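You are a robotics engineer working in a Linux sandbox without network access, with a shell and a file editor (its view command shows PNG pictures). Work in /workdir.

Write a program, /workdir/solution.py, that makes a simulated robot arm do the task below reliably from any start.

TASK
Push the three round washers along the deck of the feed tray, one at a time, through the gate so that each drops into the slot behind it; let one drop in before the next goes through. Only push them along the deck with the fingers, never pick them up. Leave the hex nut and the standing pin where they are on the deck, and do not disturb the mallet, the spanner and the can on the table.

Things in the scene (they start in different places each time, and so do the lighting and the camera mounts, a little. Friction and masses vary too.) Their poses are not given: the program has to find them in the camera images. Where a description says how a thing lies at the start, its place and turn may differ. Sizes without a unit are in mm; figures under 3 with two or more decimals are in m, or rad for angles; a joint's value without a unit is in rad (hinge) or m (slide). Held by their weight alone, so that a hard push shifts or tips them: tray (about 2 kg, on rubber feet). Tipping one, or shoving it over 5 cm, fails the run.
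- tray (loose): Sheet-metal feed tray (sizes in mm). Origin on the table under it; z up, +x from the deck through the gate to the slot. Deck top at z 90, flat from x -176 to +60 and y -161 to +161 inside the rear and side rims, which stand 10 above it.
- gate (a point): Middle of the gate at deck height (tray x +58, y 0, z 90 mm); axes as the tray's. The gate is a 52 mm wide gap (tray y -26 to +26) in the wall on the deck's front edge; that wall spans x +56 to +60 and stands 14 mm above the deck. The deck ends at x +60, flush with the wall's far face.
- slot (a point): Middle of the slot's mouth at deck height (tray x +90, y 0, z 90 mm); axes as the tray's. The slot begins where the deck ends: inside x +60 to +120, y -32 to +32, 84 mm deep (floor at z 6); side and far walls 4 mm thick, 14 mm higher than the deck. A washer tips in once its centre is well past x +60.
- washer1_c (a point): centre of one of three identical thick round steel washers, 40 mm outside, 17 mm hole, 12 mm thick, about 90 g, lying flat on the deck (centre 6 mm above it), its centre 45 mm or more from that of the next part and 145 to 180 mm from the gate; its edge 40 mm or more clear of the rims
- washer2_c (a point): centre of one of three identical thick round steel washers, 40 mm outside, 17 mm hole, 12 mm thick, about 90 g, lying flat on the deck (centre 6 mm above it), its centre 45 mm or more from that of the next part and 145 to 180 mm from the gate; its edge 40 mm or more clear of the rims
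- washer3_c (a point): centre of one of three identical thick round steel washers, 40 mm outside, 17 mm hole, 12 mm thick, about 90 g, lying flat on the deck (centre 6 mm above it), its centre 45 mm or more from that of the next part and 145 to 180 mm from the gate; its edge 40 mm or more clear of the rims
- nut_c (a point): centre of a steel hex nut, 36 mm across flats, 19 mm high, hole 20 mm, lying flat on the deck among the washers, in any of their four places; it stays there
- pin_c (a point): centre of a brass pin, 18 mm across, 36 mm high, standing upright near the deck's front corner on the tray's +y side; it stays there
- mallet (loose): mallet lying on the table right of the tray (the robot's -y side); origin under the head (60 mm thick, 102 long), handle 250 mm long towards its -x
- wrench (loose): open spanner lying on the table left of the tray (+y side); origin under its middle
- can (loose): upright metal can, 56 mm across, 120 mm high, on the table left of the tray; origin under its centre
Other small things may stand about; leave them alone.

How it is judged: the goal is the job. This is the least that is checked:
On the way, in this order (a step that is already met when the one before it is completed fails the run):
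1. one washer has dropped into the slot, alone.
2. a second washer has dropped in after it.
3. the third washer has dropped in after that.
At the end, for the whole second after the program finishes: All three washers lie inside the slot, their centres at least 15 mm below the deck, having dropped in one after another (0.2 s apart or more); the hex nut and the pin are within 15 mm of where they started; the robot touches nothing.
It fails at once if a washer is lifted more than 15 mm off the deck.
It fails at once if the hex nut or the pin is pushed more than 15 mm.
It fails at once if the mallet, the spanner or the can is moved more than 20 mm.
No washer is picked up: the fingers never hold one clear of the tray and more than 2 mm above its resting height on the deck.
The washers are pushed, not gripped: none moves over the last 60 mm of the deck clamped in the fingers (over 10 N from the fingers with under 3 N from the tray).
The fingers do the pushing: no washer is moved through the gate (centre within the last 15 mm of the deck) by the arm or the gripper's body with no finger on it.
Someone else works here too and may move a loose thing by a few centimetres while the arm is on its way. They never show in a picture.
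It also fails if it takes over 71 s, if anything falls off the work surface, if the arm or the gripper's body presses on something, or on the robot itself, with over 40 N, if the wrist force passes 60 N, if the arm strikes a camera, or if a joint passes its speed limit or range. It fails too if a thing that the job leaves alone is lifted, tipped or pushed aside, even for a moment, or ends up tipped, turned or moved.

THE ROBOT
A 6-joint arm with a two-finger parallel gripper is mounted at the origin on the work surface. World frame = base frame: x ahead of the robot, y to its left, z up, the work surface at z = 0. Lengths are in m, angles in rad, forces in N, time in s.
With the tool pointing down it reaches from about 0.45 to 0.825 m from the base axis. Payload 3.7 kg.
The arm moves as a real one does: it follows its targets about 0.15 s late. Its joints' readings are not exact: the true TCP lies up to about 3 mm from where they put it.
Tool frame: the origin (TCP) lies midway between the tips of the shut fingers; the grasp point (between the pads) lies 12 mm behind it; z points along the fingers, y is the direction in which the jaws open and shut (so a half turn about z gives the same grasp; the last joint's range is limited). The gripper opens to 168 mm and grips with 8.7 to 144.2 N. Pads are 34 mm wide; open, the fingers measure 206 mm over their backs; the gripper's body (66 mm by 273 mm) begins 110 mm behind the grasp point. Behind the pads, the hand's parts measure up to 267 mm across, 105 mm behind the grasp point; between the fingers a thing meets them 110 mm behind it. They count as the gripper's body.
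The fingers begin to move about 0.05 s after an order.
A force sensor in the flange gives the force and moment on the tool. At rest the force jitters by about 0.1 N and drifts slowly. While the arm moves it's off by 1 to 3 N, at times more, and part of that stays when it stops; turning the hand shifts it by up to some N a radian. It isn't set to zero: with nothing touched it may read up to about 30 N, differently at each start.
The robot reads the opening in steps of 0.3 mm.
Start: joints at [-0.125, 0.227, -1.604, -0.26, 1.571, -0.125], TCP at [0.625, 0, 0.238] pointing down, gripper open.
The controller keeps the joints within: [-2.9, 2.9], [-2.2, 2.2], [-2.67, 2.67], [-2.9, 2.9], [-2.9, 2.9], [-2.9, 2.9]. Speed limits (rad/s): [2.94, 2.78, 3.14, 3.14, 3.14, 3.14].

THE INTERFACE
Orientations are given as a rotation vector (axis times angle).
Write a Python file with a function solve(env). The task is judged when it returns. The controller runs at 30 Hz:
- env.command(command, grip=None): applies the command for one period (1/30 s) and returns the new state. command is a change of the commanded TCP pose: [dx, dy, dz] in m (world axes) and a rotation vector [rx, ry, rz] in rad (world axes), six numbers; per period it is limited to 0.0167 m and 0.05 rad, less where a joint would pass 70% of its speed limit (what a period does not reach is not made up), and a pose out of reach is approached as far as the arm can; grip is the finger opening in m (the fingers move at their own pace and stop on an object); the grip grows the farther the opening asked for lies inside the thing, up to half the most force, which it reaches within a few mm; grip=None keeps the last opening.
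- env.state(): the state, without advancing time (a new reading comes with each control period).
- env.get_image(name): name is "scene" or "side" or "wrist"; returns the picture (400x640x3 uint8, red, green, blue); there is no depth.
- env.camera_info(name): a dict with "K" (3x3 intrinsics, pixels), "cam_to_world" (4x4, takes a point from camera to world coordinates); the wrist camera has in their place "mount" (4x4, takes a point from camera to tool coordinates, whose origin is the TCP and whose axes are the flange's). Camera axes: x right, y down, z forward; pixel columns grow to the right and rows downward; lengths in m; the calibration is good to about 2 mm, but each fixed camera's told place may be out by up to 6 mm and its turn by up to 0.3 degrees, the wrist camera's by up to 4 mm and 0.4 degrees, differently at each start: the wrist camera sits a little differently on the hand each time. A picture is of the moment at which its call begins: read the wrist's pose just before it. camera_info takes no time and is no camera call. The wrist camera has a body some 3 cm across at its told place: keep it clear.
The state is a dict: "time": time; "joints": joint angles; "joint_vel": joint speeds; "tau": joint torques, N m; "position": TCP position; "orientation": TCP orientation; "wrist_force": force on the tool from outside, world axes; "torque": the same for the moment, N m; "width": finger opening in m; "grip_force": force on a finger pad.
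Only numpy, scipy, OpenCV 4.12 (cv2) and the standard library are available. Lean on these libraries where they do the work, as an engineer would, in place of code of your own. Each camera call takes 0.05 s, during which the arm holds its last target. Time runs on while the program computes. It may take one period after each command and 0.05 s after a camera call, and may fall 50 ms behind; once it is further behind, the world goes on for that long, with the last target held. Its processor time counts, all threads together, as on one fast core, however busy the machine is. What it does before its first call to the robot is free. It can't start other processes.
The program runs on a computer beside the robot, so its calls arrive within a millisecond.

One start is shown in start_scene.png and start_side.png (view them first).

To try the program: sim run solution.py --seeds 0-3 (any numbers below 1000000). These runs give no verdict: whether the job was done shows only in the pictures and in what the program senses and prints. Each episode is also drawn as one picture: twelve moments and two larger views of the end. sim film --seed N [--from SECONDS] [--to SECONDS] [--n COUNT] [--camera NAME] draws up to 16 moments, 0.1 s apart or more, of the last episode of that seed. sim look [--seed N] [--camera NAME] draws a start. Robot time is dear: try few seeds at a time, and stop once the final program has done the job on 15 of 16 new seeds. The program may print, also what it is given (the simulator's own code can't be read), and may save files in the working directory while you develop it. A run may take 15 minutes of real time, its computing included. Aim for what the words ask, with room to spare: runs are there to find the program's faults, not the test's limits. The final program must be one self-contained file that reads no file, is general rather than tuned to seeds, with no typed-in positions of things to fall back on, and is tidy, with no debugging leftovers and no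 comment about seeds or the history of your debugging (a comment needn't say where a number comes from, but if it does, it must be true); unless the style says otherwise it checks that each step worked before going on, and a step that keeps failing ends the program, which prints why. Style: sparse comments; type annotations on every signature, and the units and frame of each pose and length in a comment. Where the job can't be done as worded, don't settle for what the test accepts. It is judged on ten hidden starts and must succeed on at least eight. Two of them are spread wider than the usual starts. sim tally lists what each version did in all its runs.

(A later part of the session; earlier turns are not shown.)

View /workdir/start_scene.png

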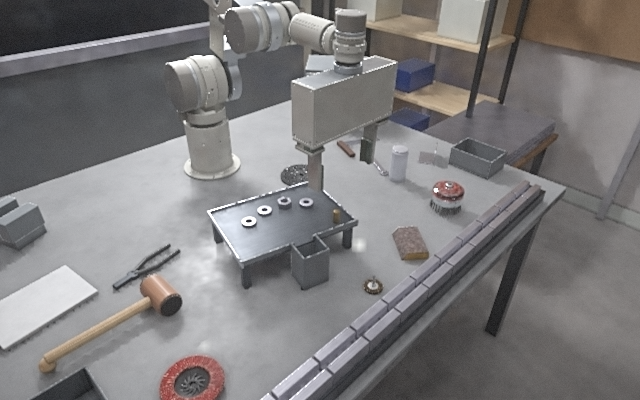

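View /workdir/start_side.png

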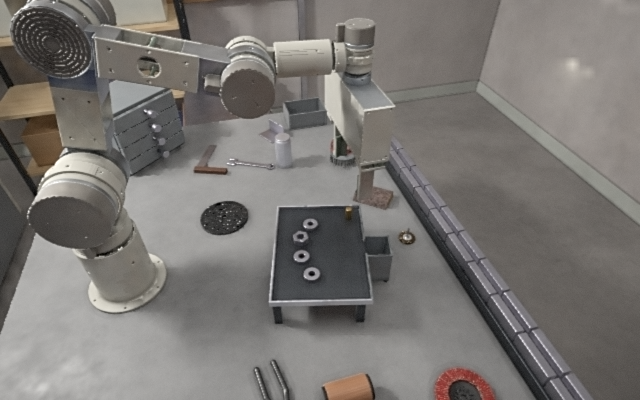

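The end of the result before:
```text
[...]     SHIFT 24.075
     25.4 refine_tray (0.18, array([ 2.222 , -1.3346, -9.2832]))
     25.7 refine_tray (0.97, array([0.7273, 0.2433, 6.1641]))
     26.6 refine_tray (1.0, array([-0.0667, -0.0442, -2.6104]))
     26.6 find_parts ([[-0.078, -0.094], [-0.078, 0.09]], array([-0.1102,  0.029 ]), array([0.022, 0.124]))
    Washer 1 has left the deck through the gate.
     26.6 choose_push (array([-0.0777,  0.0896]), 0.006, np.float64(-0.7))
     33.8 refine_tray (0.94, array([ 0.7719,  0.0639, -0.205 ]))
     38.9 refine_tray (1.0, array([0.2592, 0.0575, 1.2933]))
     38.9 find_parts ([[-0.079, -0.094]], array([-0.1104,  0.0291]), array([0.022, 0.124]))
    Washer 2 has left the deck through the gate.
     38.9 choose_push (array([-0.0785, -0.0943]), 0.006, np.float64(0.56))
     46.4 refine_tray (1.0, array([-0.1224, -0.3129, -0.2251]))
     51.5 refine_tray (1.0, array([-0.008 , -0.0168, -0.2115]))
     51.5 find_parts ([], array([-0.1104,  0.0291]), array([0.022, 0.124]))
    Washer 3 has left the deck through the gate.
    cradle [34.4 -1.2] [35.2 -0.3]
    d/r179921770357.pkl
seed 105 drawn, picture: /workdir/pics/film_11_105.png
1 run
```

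```bash
cd /workdir; sed -n '1,60p;355,560p' solution.py; awk 'length>115' solution.py
```

```bash
cd /workdir; sim run solution.py --seeds 2000-2003
```

```text
"""Push three washers through the gate of a feed tray, guided by the wrist camera.

The fingers stay slightly apart, so that their two front edges cradle a washer.
Lengths are in m, angles in rad, forces in N and times in s throughout.
A planar pose is (x, y, yaw). The tray's pose is always given in the world frame.
"""
from contextlib import suppress
from dataclasses import dataclass, replace
from itertools import product
from operator import attrgetter
from typing import Any, Callable

import cv2
import numpy as np
from scipy.ndimage import gaussian_filter1d, maximum_filter
from scipy.optimize import least_squares
from scipy.spatial.transform import Rotation

Array = np.ndarray

# Tray and parts: m, tray frame (its z is the world's).
DECK_Z, RIM_Z, WALL_Z, WASHER_Z, NUT_Z, PIN_Z = 0.090, 0.100, 0.104, 0.102, 0.109, 0.126
REAR_X, WALL_X, EDGE_X, SLOT_END_X = -0.176, 0.056, 0.060, 0.120
SIDE_Y, GATE_Y, SLOT_Y = 0.161, 0.026, 0.032
WASHER_R, HOLE_R, NUT_R, PIN_R = 0.020, 0.0085, 0.0208, 0.009
CHECK_X, STRAIGHT_X, DROP_X = 0.015, 0.045, 0.068  # stations of a washer's centre
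WASHERS = 3

# Fingertips: m, tool frame.
GAP = 0.014
TIPS = np.array([0.017, GAP / 2 + 0.019])  # half sizes of the pair in x and y
CRADLE = TIPS[0] + np.sqrt(WASHER_R**2 - (GAP / 2) ** 2)  # TCP to a cradled washer's centre
STANDOFF = 0.0035  # left between fingers and washer on the way down

# TCP heights: m, world frame.
PUSH_Z, HOVER_Z, TRAVEL_Z, CALIBRATE_Z, SURVEY_Z, SEARCH_Z = 0.096, 0.125, 0.155, 0.20, 0.38, 0.42

RATE = 30.0  # Hz
TRAVEL_SPEED, PUSH_SPEED, GATE_SPEED = 0.3, 0.06, 0.035  # m/s
FORCE_LIMIT = 9.0  # N, change from the reading before a guarded move
LATEST_START = 58.0  # s, after which another push would not fit into the time allowed
MAX_SETBACKS = 5
DOWN = Rotation.from_euler("x", np.pi)


class Setback(Exception):
    """A step did not work; the message says why."""


class Bump(Setback):
    """The fingers met something, which puts the calibration in doubt."""


# ---------------------------------------------------------------- geometry

def turn(xy: Array, yaw: float | Array) -> Array:
    """Rotate vectors (..., 2) about z by yaw (rad)."""
    c, s = np.cos(yaw), np.sin(yaw)
    return np.stack([c * xy[..., 0] - s * xy[..., 1], s * xy[..., 0] + c * xy[..., 1]], -1)

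    bearing = np.arctan2(-washer[1], EDGE_X + WASHER_R - washer[0])
    veer, lead, tail, skew = np.array(list(product(
        np.radians(np.arange(-70, 71, 5)), (0.15, 0.3, 0.5), (0.25, 0.4), np.radians([-12, 0, 12])))).T
    second = washer + (lead * distance)[:, None] * heading(bearing + veer)
    third = end - (tail * distance)[:, None] * (1, 0)
    t = np.linspace(0, 1, 50)[:, None]
    curve = ((1 - t) ** 3 * washer + 3 * t * (1 - t) ** 2 * second[:, None]
             + 3 * t**2 * (1 - t) * third[:, None] + t**3 * end)
    straight = np.linspace(end, (DROP_X, 0), 9)[1:]
    path = np.concatenate([curve, np.broadcast_to(straight, (len(curve), *straight.shape))], 1)
    tangent = np.gradient(path, axis=1)
    # Skew turns the hand off the line of travel, within the cradle's hold, to get past a neighbour.
    fade = np.interp(np.arange(path.shape[1]), (20, 40), (1, 0))
    yaw = np.arctan2(tangent[..., 1], tangent[..., 0]) + skew[:, None] * fade
    tcp = path - CRADLE * heading(yaw)
    tcp[:, 0] -= STANDOFF * heading(yaw[:, 0])

    corners = tcp[:, :, None] + turn(TIPS * list(product((-1, 1), (-1, 1))), yaw[..., None])
    to_wall = np.hypot(np.maximum(WALL_X - path[..., 0], 0), np.maximum(GATE_Y - np.abs(path[..., 1]), 0))
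    gaps = [(corners[..., 0] - REAR_X).min(2), (WALL_X - corners[..., 0]).min(2),
            (SIDE_Y - np.abs(corners[..., 1])).min(2), to_wall - WASHER_R]
    for centre, radius in obstacles:
        gaps += [tip_distance(tcp, yaw, centre) - radius,
                 np.linalg.norm(path - centre, axis=-1) - WASHER_R - radius]
    gaps = np.min(gaps, axis=2)
    bending = np.sum(np.diff(yaw) ** 2 / np.linalg.norm(np.diff(path, axis=1), axis=-1), 1)
    cost = np.exp(-gaps / 0.0025).sum(0) + 0.002 * bending + 0.3 * np.abs(skew)
    best = cost.argmin()
    return Push(path[best], yaw[best], gaps[:, best].min(), cost[best])


def choose_push(layout: Layout) -> Push:
    """Push for whichever washer has the most room."""
    fixed = [(layout.nut, NUT_R), (layout.pin, PIN_R + 0.005)]
    pushes = [plan_push(washer, fixed + [(other, WASHER_R) for other in layout.washers if other is not washer])
              for washer in layout.washers]
    best = min(pushes, key=attrgetter("cost"))
    if best.clearance < 0:
        raise Setback("no washer has a free way to the gate")
    return best


# ---------------------------------------------------------------- moving

class Robot:
    """The arm with its hand pointing down. Hand poses are (x, y, z, yaw): m and rad, world frame."""

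    def __init__(self, env: Any) -> None:
        self.env = env
        info = env.camera_info("wrist")
        self.K = np.array(info["K"])
        self.mount = self.told_mount = np.array(info["mount"])  # 4x4, camera frame to tool frame, m
        self.read_target()

    def read_target(self) -> None:
        """Take the resting hand's pose as the one that further commands start from."""
        state = self.env.state()
        self.rotation = Rotation.from_rotvec(state["orientation"])
        self.target = np.r_[state["position"], (self.rotation * DOWN.inv()).as_rotvec()[2]]

    def step(self, pose: Array) -> dict:
        rotation = Rotation.from_euler("z", pose[3]) * DOWN
        change = np.r_[pose[:3] - self.target[:3], (rotation * self.rotation.inv()).as_rotvec()]
        self.target, self.rotation = np.array(pose), rotation
        return self.env.command(change, GAP)

    def settle(self) -> None:
        for tick in range(30):
            state = self.step(self.target)
            if tick >= 6 and np.abs(state["joint_vel"]).max() < 0.005:
                break
        self.read_target()

    def follow(self, poses: Array, speed: float, guarded: bool = False,
               watch: Callable[[View], Any] | None = None) -> None:
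        """Run through hand poses at up to speed (m/s) and come to rest; watch gets two views a second."""
        poses = np.vstack([self.target, poses])
        legs = np.diff(poses, axis=0)
        durations = np.maximum(np.linalg.norm(legs[:, :3], axis=1) / speed, np.abs(legs[:, 3]) / 1.1)
        times = np.r_[0, np.cumsum(durations + 1e-6)]
        ticks = np.r_[np.zeros(5), np.arange(0, times[-1], 1 / RATE), np.full(6, times[-1])]
        track = np.column_stack([np.interp(ticks, times, column) for column in poses.T])
        track = gaussian_filter1d(track, 2.0, axis=0, mode="nearest", truncate=2.5)
        unloaded = np.array(self.env.state()["wrist_force"])
        for tick, pose in enumerate(track, 1):
            state = self.step(pose)
            load = np.linalg.norm(state["wrist_force"] - unloaded)
            if guarded and load > FORCE_LIMIT:
                self.recoil(track[max(tick - 12, 0)])
                raise Bump(f"the fingers met {load:.0f} N")
            if watch and tick % 15 == 0:
                watch(self.look())
        self.settle()
        if np.linalg.norm(self.target[:3] - poses[-1, :3]) > 0.005:
            raise Setback("the arm did not reach its goal")

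    def recoil(self, pose: Array) -> None:
        """Return at once to a hand pose of a moment ago."""
        for between in np.linspace(self.target, pose, 4)[1:]:
            self.step(between)

    def travel(self, pose: Array) -> None:
        """Go to a hand pose, crossing the tray well above everything on it."""
        ends = np.array([self.target, pose])
        ends[:, 2] = np.maximum(ends[:, 2], TRAVEL_Z)
        self.follow(np.vstack([ends, pose]), TRAVEL_SPEED)

    def withdraw(self) -> None:
        """Back away from whatever is before the fingers and rise off the deck."""
        if self.target[2] < HOVER_Z - 0.005:
            back = self.target - np.r_[0.002 * heading(self.target[3]), 0, 0]
            self.follow(np.array([back, np.r_[back[:2], HOVER_Z, back[3]]]), 0.08)

    def look(self) -> View:
        state = self.env.state()
        tool = rigid(state["position"], state["orientation"])
        return make_view(self.env.get_image("wrist"), self.K, tool, self.mount)


# ---------------------------------------------------------------- the job

def calibrate(robot: Robot, aside: float) -> Array:
    """Correct the camera's mount by turning the hand at y = aside (m, tray frame); return the tray pose."""
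    robot.mount = robot.told_mount
    robot.travel(np.r_[robot.target[:2], SEARCH_Z, robot.target[3]])
    overview = robot.look()
    rough = find_tray(overview)
    views, trays = [], []
    for yaw in (-0.7, 0.7):
        robot.travel(hand_pose(rough, (-0.02, aside), CALIBRATE_Z, yaw))
        views.append(robot.look())
        trays.append(refine_tray(views[-1], rough, (0.012, 0.005))[0])
    mount, tray = fit_mount(views, trays)
    before, support = refine_tray(replace(overview, mount=mount), tray, (0.008, 0.003))
    if support < 0.6 or np.linalg.norm(before[:2] - tray[:2]) > 0.006:
        raise Setback("the tray moved during the calibration")
    robot.mount = mount
    return tray


def survey(robot: Robot, tray: Array, aside: float) -> tuple[Array, Layout]:
    """Tray pose and parts, seen from above at y = aside (m, tray frame); follows a moved tray."""
    for _ in range(3):
        robot.travel(hand_pose(tray, (-0.085, aside + robot.mount[1, 3]), SURVEY_Z, 0.0))
        view = robot.look()
        tray, support = refine_tray(view, tray, (0.005, 0.003))
        if support > 0.7:
            return tray, find_parts(view, tray)
        tray = find_tray(view)
    raise Setback("the tray's outline does not fit the picture")


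def land_behind(robot: Robot, tray: Array, push: Push) -> Array:
    """Lower the fingers behind the washer; return the tray pose as corrected from close by."""
    start = push.path[0] - (CRADLE + STANDOFF) * heading(push.yaw[0])
    robot.travel(hand_pose(tray, start, HOVER_Z, push.yaw[0]))
    expected = to_world(tray, push.path[0])
    tray = tray + np.r_[find_washer(robot.look(), expected) - expected, 0]
    robot.follow(hand_pose(tray, start, RIM_Z + 0.014, push.yaw[0]), 0.05, guarded=True)
    find_washer(robot.look(), to_world(tray, push.path[0]))
    robot.follow(hand_pose(tray, start, PUSH_Z, push.yaw[0]), 0.025, guarded=True)
    return tray


def cradled_washer(view: View) -> Array:
    """Centre of the washer before the fingers: m, world frame."""
    return find_washer(view, (view.tool @ (CRADLE, 0, 0, 1))[:2])


def push_through(robot: Robot, tray: Array, push: Push) -> None:
    """Push the washer up to the gate, take aim again, and push it over the deck's edge."""
    tcp = push.path - CRADLE * heading(push.yaw)
    split = max(int(np.argmax(push.path[:, 0] > CHECK_X)), 1)
    robot.follow(hand_pose(tray, tcp[:split], PUSH_Z, push.yaw[:split]), PUSH_SPEED, guarded=True,
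                 watch=cradled_washer)

    view = robot.look()
    seen, support = refine_tray(view, tray, (0.005, 0.003))
    if support < 0.5 or np.linalg.norm(seen[:2] - tray[:2]) > 0.006:
        raise Setback("the gate is not where it should be")
    offset = turn(cradled_washer(view) - robot.target[:2], -robot.target[3])
    poses = hand_pose(seen, push.path - turn(offset, push.yaw), PUSH_Z, push.yaw)[split - 1:]
    travelled = np.linalg.norm(poses[:, :2] - poses[0, :2], axis=1)
    poses += np.clip(1 - travelled / 0.02, 0, 1)[:, None] * (robot.target - poses[0])
    robot.follow(poses, GATE_SPEED, guarded=True)


def solve(env: Any) -> None:
    robot = Robot(env)
    tray: Array | None = None
    left, pushed, setbacks = WASHERS, False, 0
    while setbacks < MAX_SETBACKS:
        aside = (0.0, 0.04, -0.04)[setbacks % 3]  # m: a new viewpoint, in case glare was to blame
        try:
            robot.withdraw()
            if tray is None:
                tray = calibrate(robot, aside)
            tray, layout = survey(robot, tray, aside)
            count = len(layout.washers)
            if count != left and not (pushed and count == left - 1):
                raise Setback(f"{count} washers are to be seen on the deck, not {left}")
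            dropped, stayed = count < left, pushed and count == left
            left, pushed = count, False
            if dropped:
                print(f"Washer {WASHERS - left} has left the deck through the gate.")
            if stayed:
```

```text
seed 2000: ran (45.21 s, 0.19 s of it while the program computed)
  peaks (forces smoothed over 0.04 s; joint_speed as a share of its limit): {'wrist_N': 3.39, 'joint_speed': 0.37}
  printed:
    Washer 1 has left the deck through the gate.
    Washer 2 has left the deck through the gate.
    Washer 3 has left the deck through the gate.
seed 2001: ran (45.19 s, 0.17 s of it while the program computed)
  peaks (forces smoothed over 0.04 s; joint_speed as a share of its limit): {'wrist_N': 3.41, 'joint_speed': 0.38}
  printed:
    Washer 1 has left the deck through the gate.
    Washer 2 has left the deck through the gate.
    Washer 3 has left the deck through the gate.
seed 2002: ran (45.23 s, 0.23 s of it while the program computed)
  peaks (forces smoothed over 0.04 s; joint_speed as a share of its limit): {'wrist_N': 3.37, 'joint_speed': 0.43}
  printed:
    Washer 1 has left the deck through the gate.
    Washer 2 has left the deck through the gate.
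    Washer 3 has left the deck through the gate.
seed 2003: ran (44.73 s, 0.2 s of it while the program computed)
  peaks (forces smoothed over 0.04 s; joint_speed as a share of its limit): {'wrist_N': 3.43, 'joint_speed': 0.4}
  printed:
    Washer 1 has left the deck through the gate.
    Washer 2 has left the deck through the gate.
    Washer 3 has left the deck through the gate.
seed 2000 drawn, picture: /workdir/pics/film_15_2000.png
seed 2001 drawn, picture: /workdir/pics/film_15_2001.png
seed 2002 drawn, picture: /workdir/pics/film_15_2002.png
seed 2003 drawn, picture: /workdir/pics/film_15_2003.png
4 run
```

```bash
cd /workdir; python3 -c "
import pickle,glob,numpy as np
for f in sorted(glob.glob('d/r*')):
  L=pickle.load(open(f,'rb')); F=np.array([s['wrist_force'] for p,s in L['states']]); P=np.array([p for p,s in L['states']])
  low=P[:,2]<.0975; e=np.flatnonzero(np.diff(low.astype(int))); o=[]
  for a,b in zip(e[::2],e[1::2]):
    G=F[a:b]; o.append((np.linalg.norm(G[:,None]-G[None],axis=-1).max().round(1).item(),np.ptp(P[a:b,3]).round(2).item()))
  print(f,o)
"; cat > ends.py <<'E'
import sys,glob,cv2,numpy as np
I=[]
for s in range(int(sys.argv[1]),int(sys.argv[2])+1):
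    im=cv2.imread(sorted(glob.glob(f'pics/film_*_{s}.png'))[-1])
    a=np.hstack([cv2.resize(im[:225,:300],(400,300)),cv2.resize(im[450:675,900:],(400,300)),im[675:975,100:500]]); I.append(cv2.putText(a,str(s),(5,290),0,.8,(0,0,255),2))
cv2.imwrite('m.png',np.vstack(I))
E
python3 ends.py 2000 2003
```

View /workdir/m.png

```text
d/r179921641654.pkl [(4.4, 0.35), (8.4, 0.88), (9.4, 1.03)]
d/r179921641815.pkl [(10.2, 0.9), (4.7, 0.3), (4.9, 0.22)]
d/r179921669316.pkl [(3.6, 0.35), (3.0, 0.9), (4.1, 0.91)]
d/r179921670313.pkl [(4.2, 0.25), (6.8, 0.83), (4.1, 0.36)]
d/r179921670937.pkl [(3.7, 0.28), (5.1, 0.9), (5.2, 0.89)]
d/r179921671058.pkl [(3.7, 0.33), (4.6, 0.81), (3.1, 0.38)]
d/r179921721014.pkl []
d/r179921730338.pkl [(3.4, 0.23), (4.1, 0.85), (4.5, 0.85)]
d/r179921770357.pkl [(4.5, 0.29), (5.8, 0.86), (6.9, 0.89)]
```

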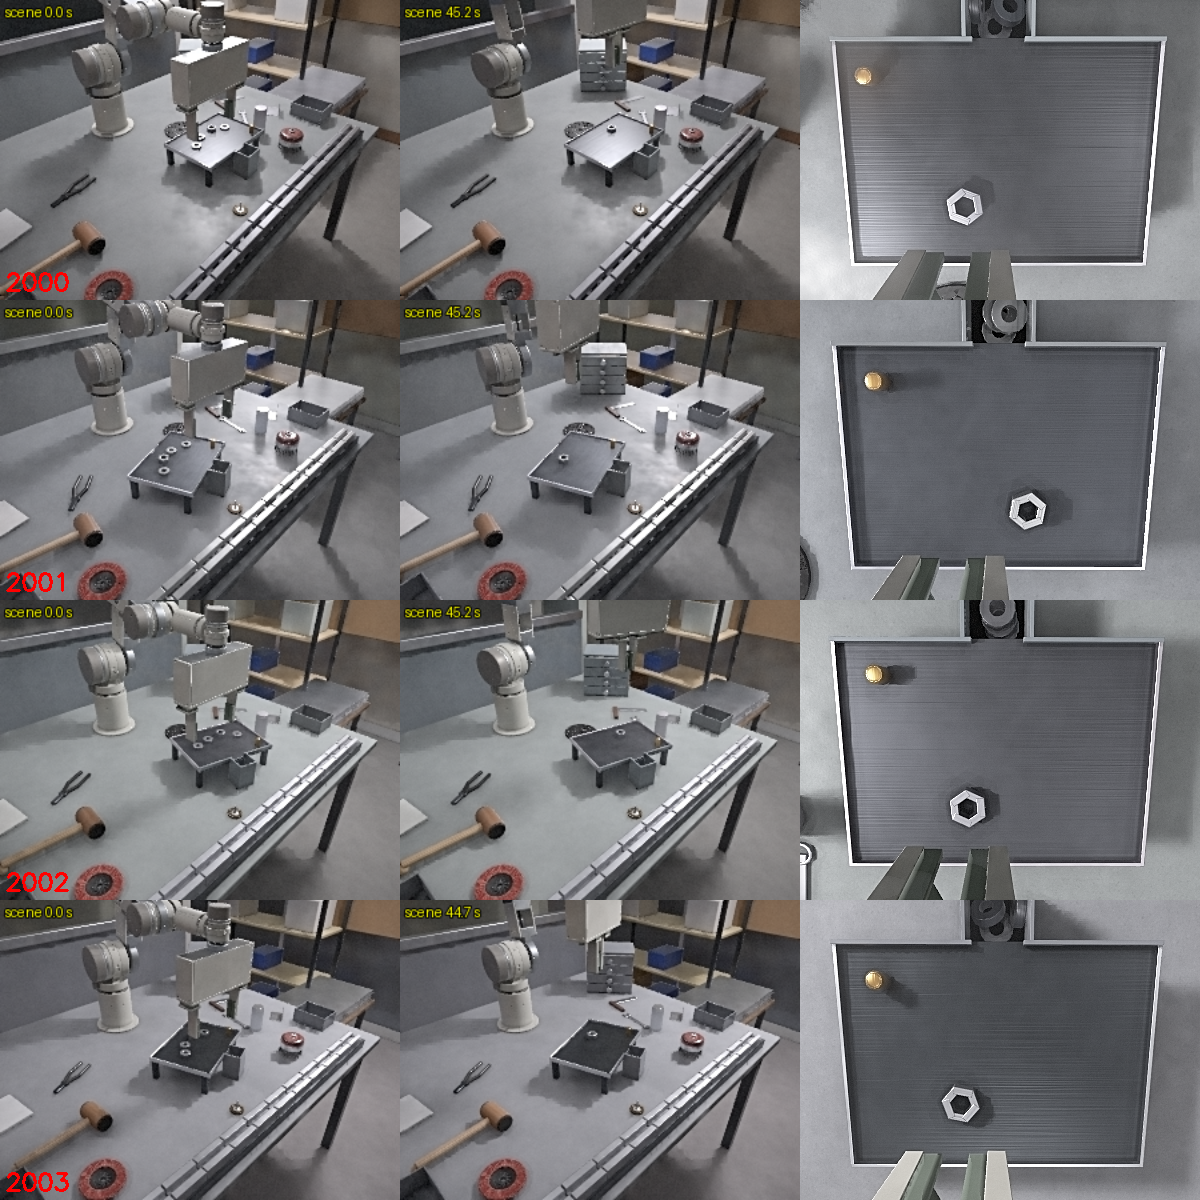

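```bash
cd /workdir; python3 -c "
import pickle,glob,numpy as np
for f in sorted(glob.glob('d/r*')):
  L=pickle.load(open(f,'rb')); F=np.array([s['wrist_force'] for p,s in L['states']]); P=np.array([p for p,s in L['states']])
  d=np.linalg.norm(F[15:]-F[:-15],axis=1); k=(P[15:,2]<.12)&(P[:-15,2]<.128)&(P[15:,2]<=P[:-15,2]+.001)
  print(f,d[k].max().round(1))
"
python3 - <<'E'
s=open('solution.py').read()
def r(a,b):
    global s
    assert s.count(a)==1,a
    s=s.replace(a,b)
r('# N, change from the reading before a guarded move','# N, change within half a second; the reading drifts as the hand turns')
r('unloaded = np.array(self.env.state()["wrist_force"])','forces = deque([np.array(self.env.state()["wrist_force"])], maxlen=16)')
r('''            state = self.step(pose)
            load = np.linalg.norm(state["wrist_force"] - unloaded)
''','''            forces.append(np.array(self.step(pose)["wrist_force"]))
            load = np.linalg.norm(forces[-1] - forces[0])
''')
r('from contextlib','from collections import deque\nfrom contextlib')
open('solution.py','w').write(s)
E
sim run solution.py --seeds 3000-3003
```

```text
d/r179921641654.pkl 4.3
d/r179921641815.pkl 3.7
d/r179921669316.pkl 2.8
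d/r179921670313.pkl 3.3
d/r179921670937.pkl 2.7
d/r179921671058.pkl 2.9
d/r179921721014.pkl 24.8
d/r179921730338.pkl 3.1
d/r179921770357.pkl 3.9
seed 3000: ran (45.56 s, 0.19 s of it while the program computed)
  peaks (forces smoothed over 0.04 s; joint_speed as a share of its limit): {'wrist_N': 3.36, 'joint_speed': 0.41}
  printed:
    Washer 1 has left the deck through the gate.
    Washer 2 has left the deck through the gate.
    Washer 3 has left the deck through the gate.
seed 3001: ran (45.12 s, 0.2 s of it while the program computed)
  peaks (forces smoothed over 0.04 s; joint_speed as a share of its limit): {'wrist_N': 3.36, 'joint_speed': 0.41}
  printed:
    Washer 1 has left the deck through the gate.
    Washer 2 has left the deck through the gate.
    Washer 3 has left the deck through the gate.
seed 3002: ran (45.45 s, 0.18 s of it while the program computed)
  peaks (forces smoothed over 0.04 s; joint_speed as a share of its limit): {'wrist_N': 3.38, 'joint_speed': 0.43}
  printed:
    Washer 1 has left the deck through the gate.
    Washer 2 has left the deck through the gate.
    Washer 3 has left the deck through the gate.
seed 3003: ran (45.25 s, 0.22 s of it while the program computed)
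  peaks (forces smoothed over 0.04 s; joint_speed as a share of its limit): {'wrist_N': 3.4, 'joint_speed': 0.36}
  printed:
    Washer 1 has left the deck through the gate.
    Washer 2 has left the deck through the gate.
    Washer 3 has left the deck through the gate.
seed 3000 drawn, picture: /workdir/pics/film_19_3000.png
seed 3001 drawn, picture: /workdir/pics/film_19_3001.png
seed 3002 drawn, picture: /workdir/pics/film_19_3002.png
seed 3003 drawn, picture: /workdir/pics/film_19_3003.png
4 run
```

```bash
cd /workdir; sim run solution.py --seeds 3004-3009 | grep -v drawn
```

```text
seed 3004: ran (45.33 s, 0.22 s of it while the program computed)
  peaks (forces smoothed over 0.04 s; joint_speed as a share of its limit): {'wrist_N': 3.4, 'joint_speed': 0.37}
  printed:
    Washer 1 has left the deck through the gate.
    Washer 2 has left the deck through the gate.
    Washer 3 has left the deck through the gate.
seed 3005: ran (45.18 s, 0.21 s of it while the program computed)
  peaks (forces smoothed over 0.04 s; joint_speed as a share of its limit): {'wrist_N': 3.42, 'joint_speed': 0.42}
  printed:
    Washer 1 has left the deck through the gate.
    Washer 2 has left the deck through the gate.
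    Washer 3 has left the deck through the gate.
seed 3006: ran (45.05 s, 0.23 s of it while the program computed)
  peaks (forces smoothed over 0.04 s; joint_speed as a share of its limit): {'wrist_N': 3.4, 'joint_speed': 0.39}
  printed:
    Washer 1 has left the deck through the gate.
    Washer 2 has left the deck through the gate.
    Washer 3 has left the deck through the gate.
seed 3007: ran (45.01 s, 0.24 s of it while the program computed)
  peaks (forces smoothed over 0.04 s; joint_speed as a share of its limit): {'wrist_N': 3.42, 'joint_speed': 0.4}
  printed:
    Washer 1 has left the deck through the gate.
    Washer 2 has left the deck through the gate.
    Washer 3 has left the deck through the gate.
seed 3008: ran (44.96 s, 0.24 s of it while the program computed)
  peaks (forces smoothed over 0.04 s; joint_speed as a share of its limit): {'wrist_N': 3.45, 'joint_speed': 0.36}
  printed:
    Washer 1 has left the deck through the gate.
    Washer 2 has left the deck through the gate.
    Washer 3 has left the deck through the gate.
seed 3009: ran (45.57 s, 0.25 s of it while the program computed)
  peaks (forces smoothed over 0.04 s; joint_speed as a share of its limit): {'wrist_N': 3.35, 'joint_speed': 0.39}
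  printed:
    Washer 1 has left the deck through the gate.
    Washer 2 has left the deck through the gate.
    Washer 3 has left the deck through the gate.
6 run
```

```bash
cd /workdir; sim run solution.py --seeds 3010-3015 | grep -v drawn; python3 ends.py 3000 3007; cp m.png a.png; python3 ends.py 3008 3015; python3 -c "
import cv2,numpy as np
a=cv2.imread('a.png');b=cv2.imread('m.png')
for n,i in(('a',a),('b',b)): cv2.imwrite(n+'.png',cv2.resize(np.hstack([i[:1200],i[1200:]]),(2000,1000),interpolation=cv2.INTER_AREA))"; sim tally
```

View /workdir/a.png

View /workdir/b.png

```text
seed 3010: ran (44.88 s, 0.33 s of it while the program computed)
  peaks (forces smoothed over 0.04 s; joint_speed as a share of its limit): {'wrist_N': 3.38, 'joint_speed': 0.39}
  printed:
    Washer 1 has left the deck through the gate.
    Washer 2 has left the deck through the gate.
    Washer 3 has left the deck through the gate.
seed 3011: ran (45.3 s, 0.33 s of it while the program computed)
  peaks (forces smoothed over 0.04 s; joint_speed as a share of its limit): {'wrist_N': 3.4, 'joint_speed': 0.41}
  printed:
    Washer 1 has left the deck through the gate.
    Washer 2 has left the deck through the gate.
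    Washer 3 has left the deck through the gate.
seed 3012: ran (53.34 s, 0.36 s of it while the program computed)
  peaks (forces smoothed over 0.04 s; joint_speed as a share of its limit): {'wrist_N': 3.36, 'joint_speed': 0.43}
  printed:
    Setback: the gate is not where it should be.
    The washer is still on the deck.
    Washer 1 has left the deck through the gate.
    Washer 2 has left the deck through the gate.
    Washer 3 has left the deck through the gate.
seed 3013: ran (45.38 s, 0.3 s of it while the program computed)
  peaks (forces smoothed over 0.04 s; joint_speed as a share of its limit): {'wrist_N': 3.41, 'joint_speed': 0.39}
  printed:
    Washer 1 has left the deck through the gate.
    Washer 2 has left the deck through the gate.
    Washer 3 has left the deck through the gate.
seed 3014: ran (45.27 s, 0.25 s of it while the program computed)
  peaks (forces smoothed over 0.04 s; joint_speed as a share of its limit): {'wrist_N': 3.41, 'joint_speed': 0.35}
  printed:
    Washer 1 has left the deck through the gate.
    Washer 2 has left the deck through the gate.
    Washer 3 has left the deck through the gate.
seed 3015: ran (45.33 s, 0.24 s of it while the program computed)
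  peaks (forces smoothed over 0.04 s; joint_speed as a share of its limit): {'wrist_N': 3.41, 'joint_speed': 0.35}
  printed:
    Washer 1 has left the deck through the gate.
    Washer 2 has left the deck through the gate.
    Washer 3 has left the deck through the gate.
6 run
version 1, probe.py: 2 runs, on seeds 0-1; peak wrist force 2 N, highest fall 0 mm, largest shift of a thing to be left alone 0 mm
version 2, dbg.py: 2 runs, on seeds 0,23; peak wrist force 3 N, highest fall 39 mm, largest shift of a thing to be left alone 0 mm
version 3, dbg.py: 4 runs, on seeds 100-103; peak wrist force 3 N, highest fall 48 mm, largest shift of a thing to be left alone 0 mm
version 4, dbg2.py: 2 runs, on seeds 104-105; peak wrist force 21 N, highest fall 43 mm, largest shift of a thing to be left alone 0 mm
version 5, dbg2.py: 1 runs, on seeds 105; peak wrist force 3 N, highest fall 44 mm, largest shift of a thing to be left alone 0 mm
version 6, solution.py: 4 runs, on seeds 2000-2003; peak wrist force 3 N, highest fall 47 mm, largest shift of a thing to be left alone 0 mm
version 7, solution.py as it stands: 16 runs, on seeds 3000-3015; peak wrist force 4 N, highest fall 49 mm, largest shift of a thing to be left alone 0 mm
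```

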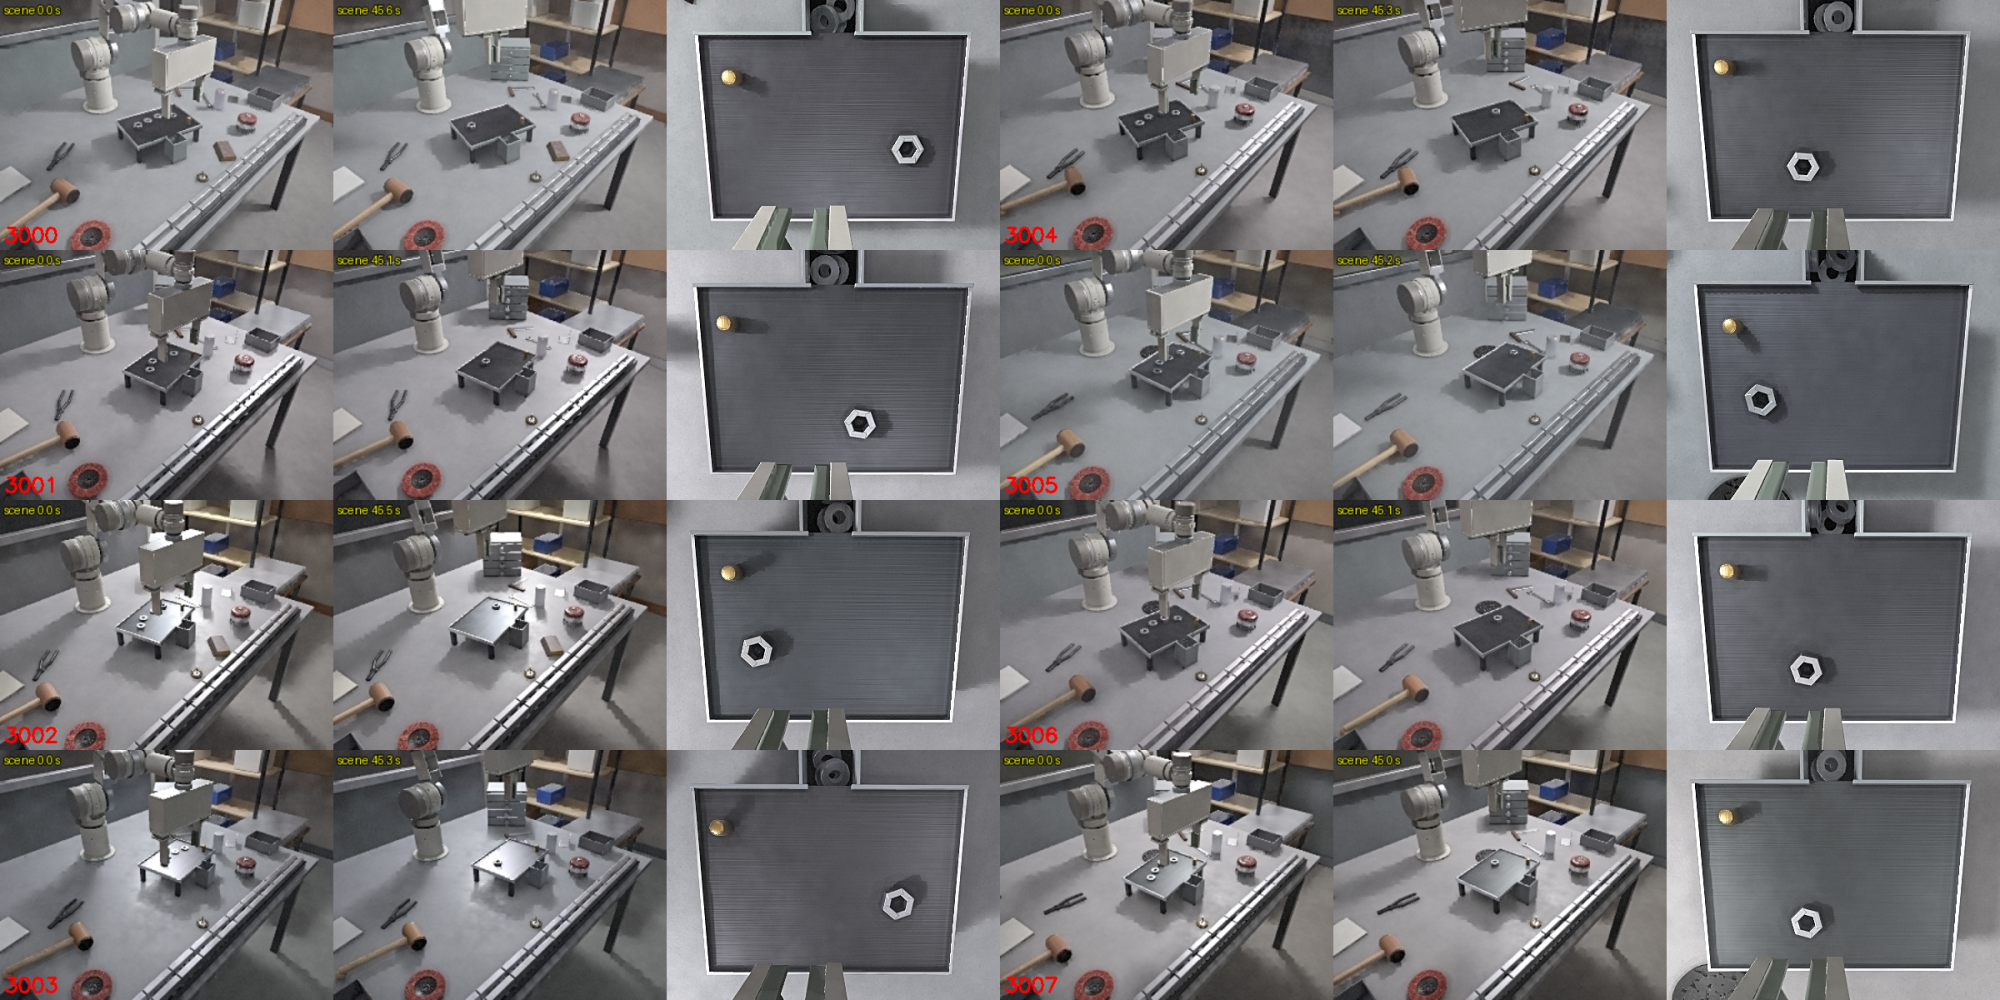

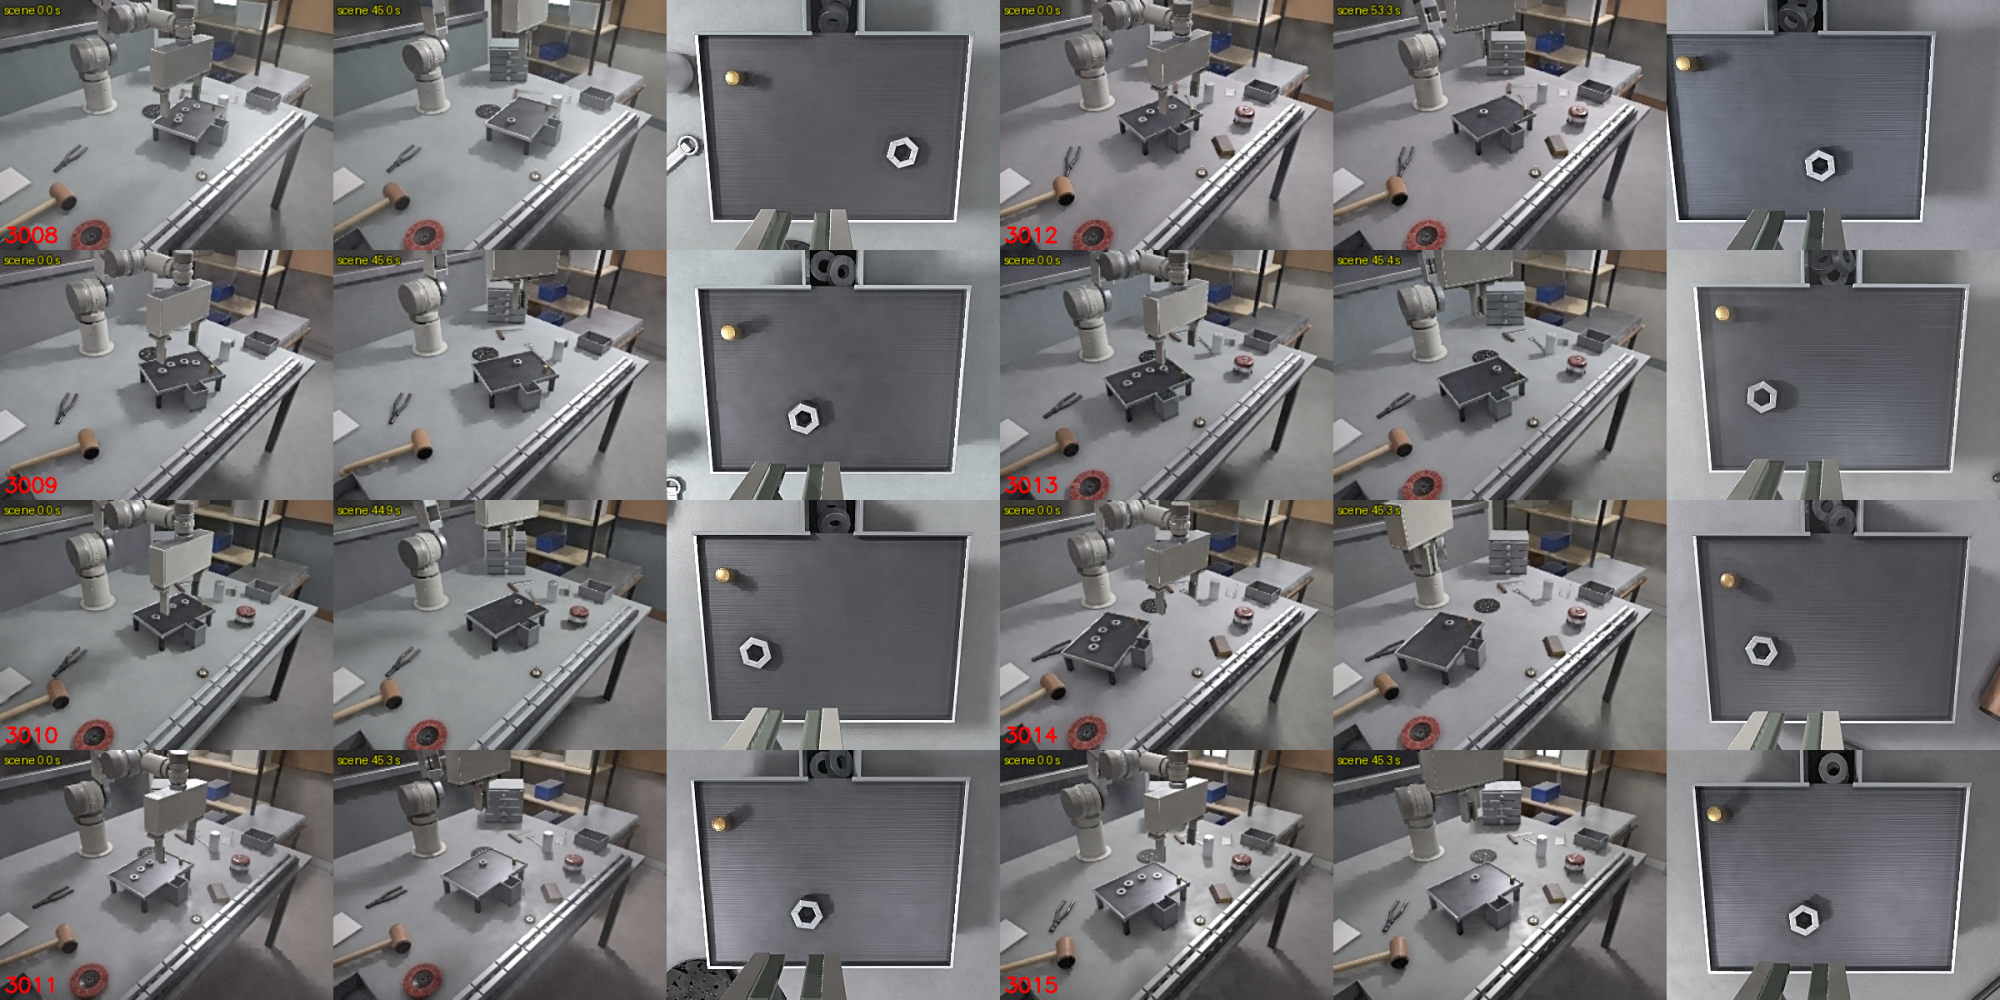

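```bash
cd /workdir; p=$(sim film --seed 3012 --from 12.5 --to 15 --n 6 --camera wrist | grep -o '/workdir/[^ ]*png'); cp $p m.png; rm -f dbg.py dbg2.py probe.py shift.py tail.py t?.py v.py z.py ends.py a.png b.png; rm -rf d __pycache__; ls
```

View /workdir/m.png

```text
m.png
pics
solution.py
start_scene.png
start_side.png
```

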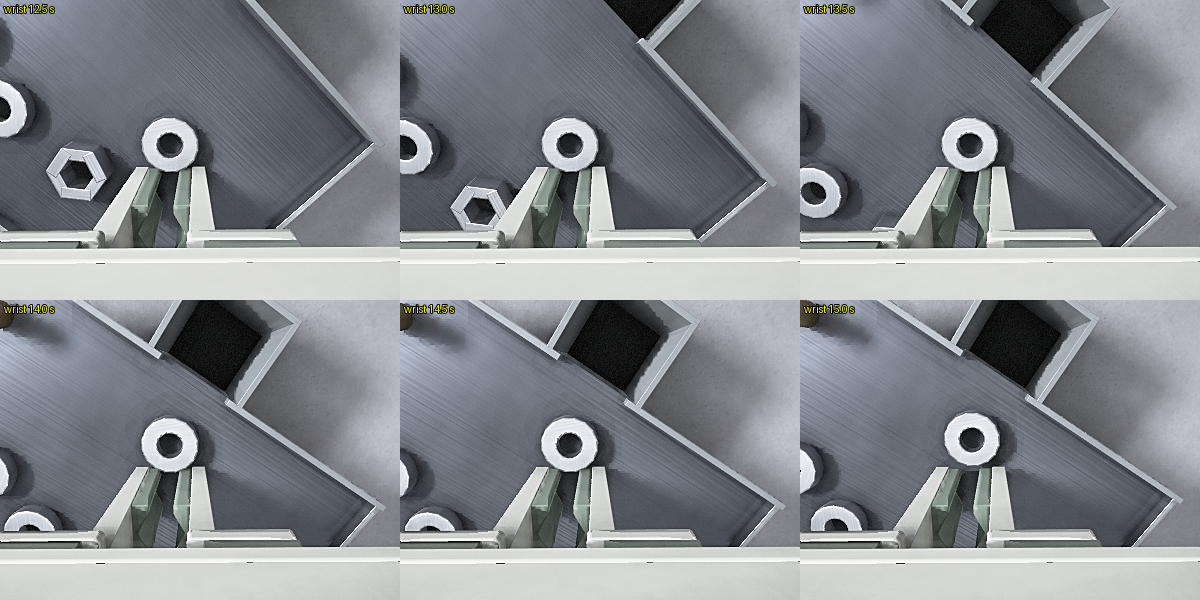

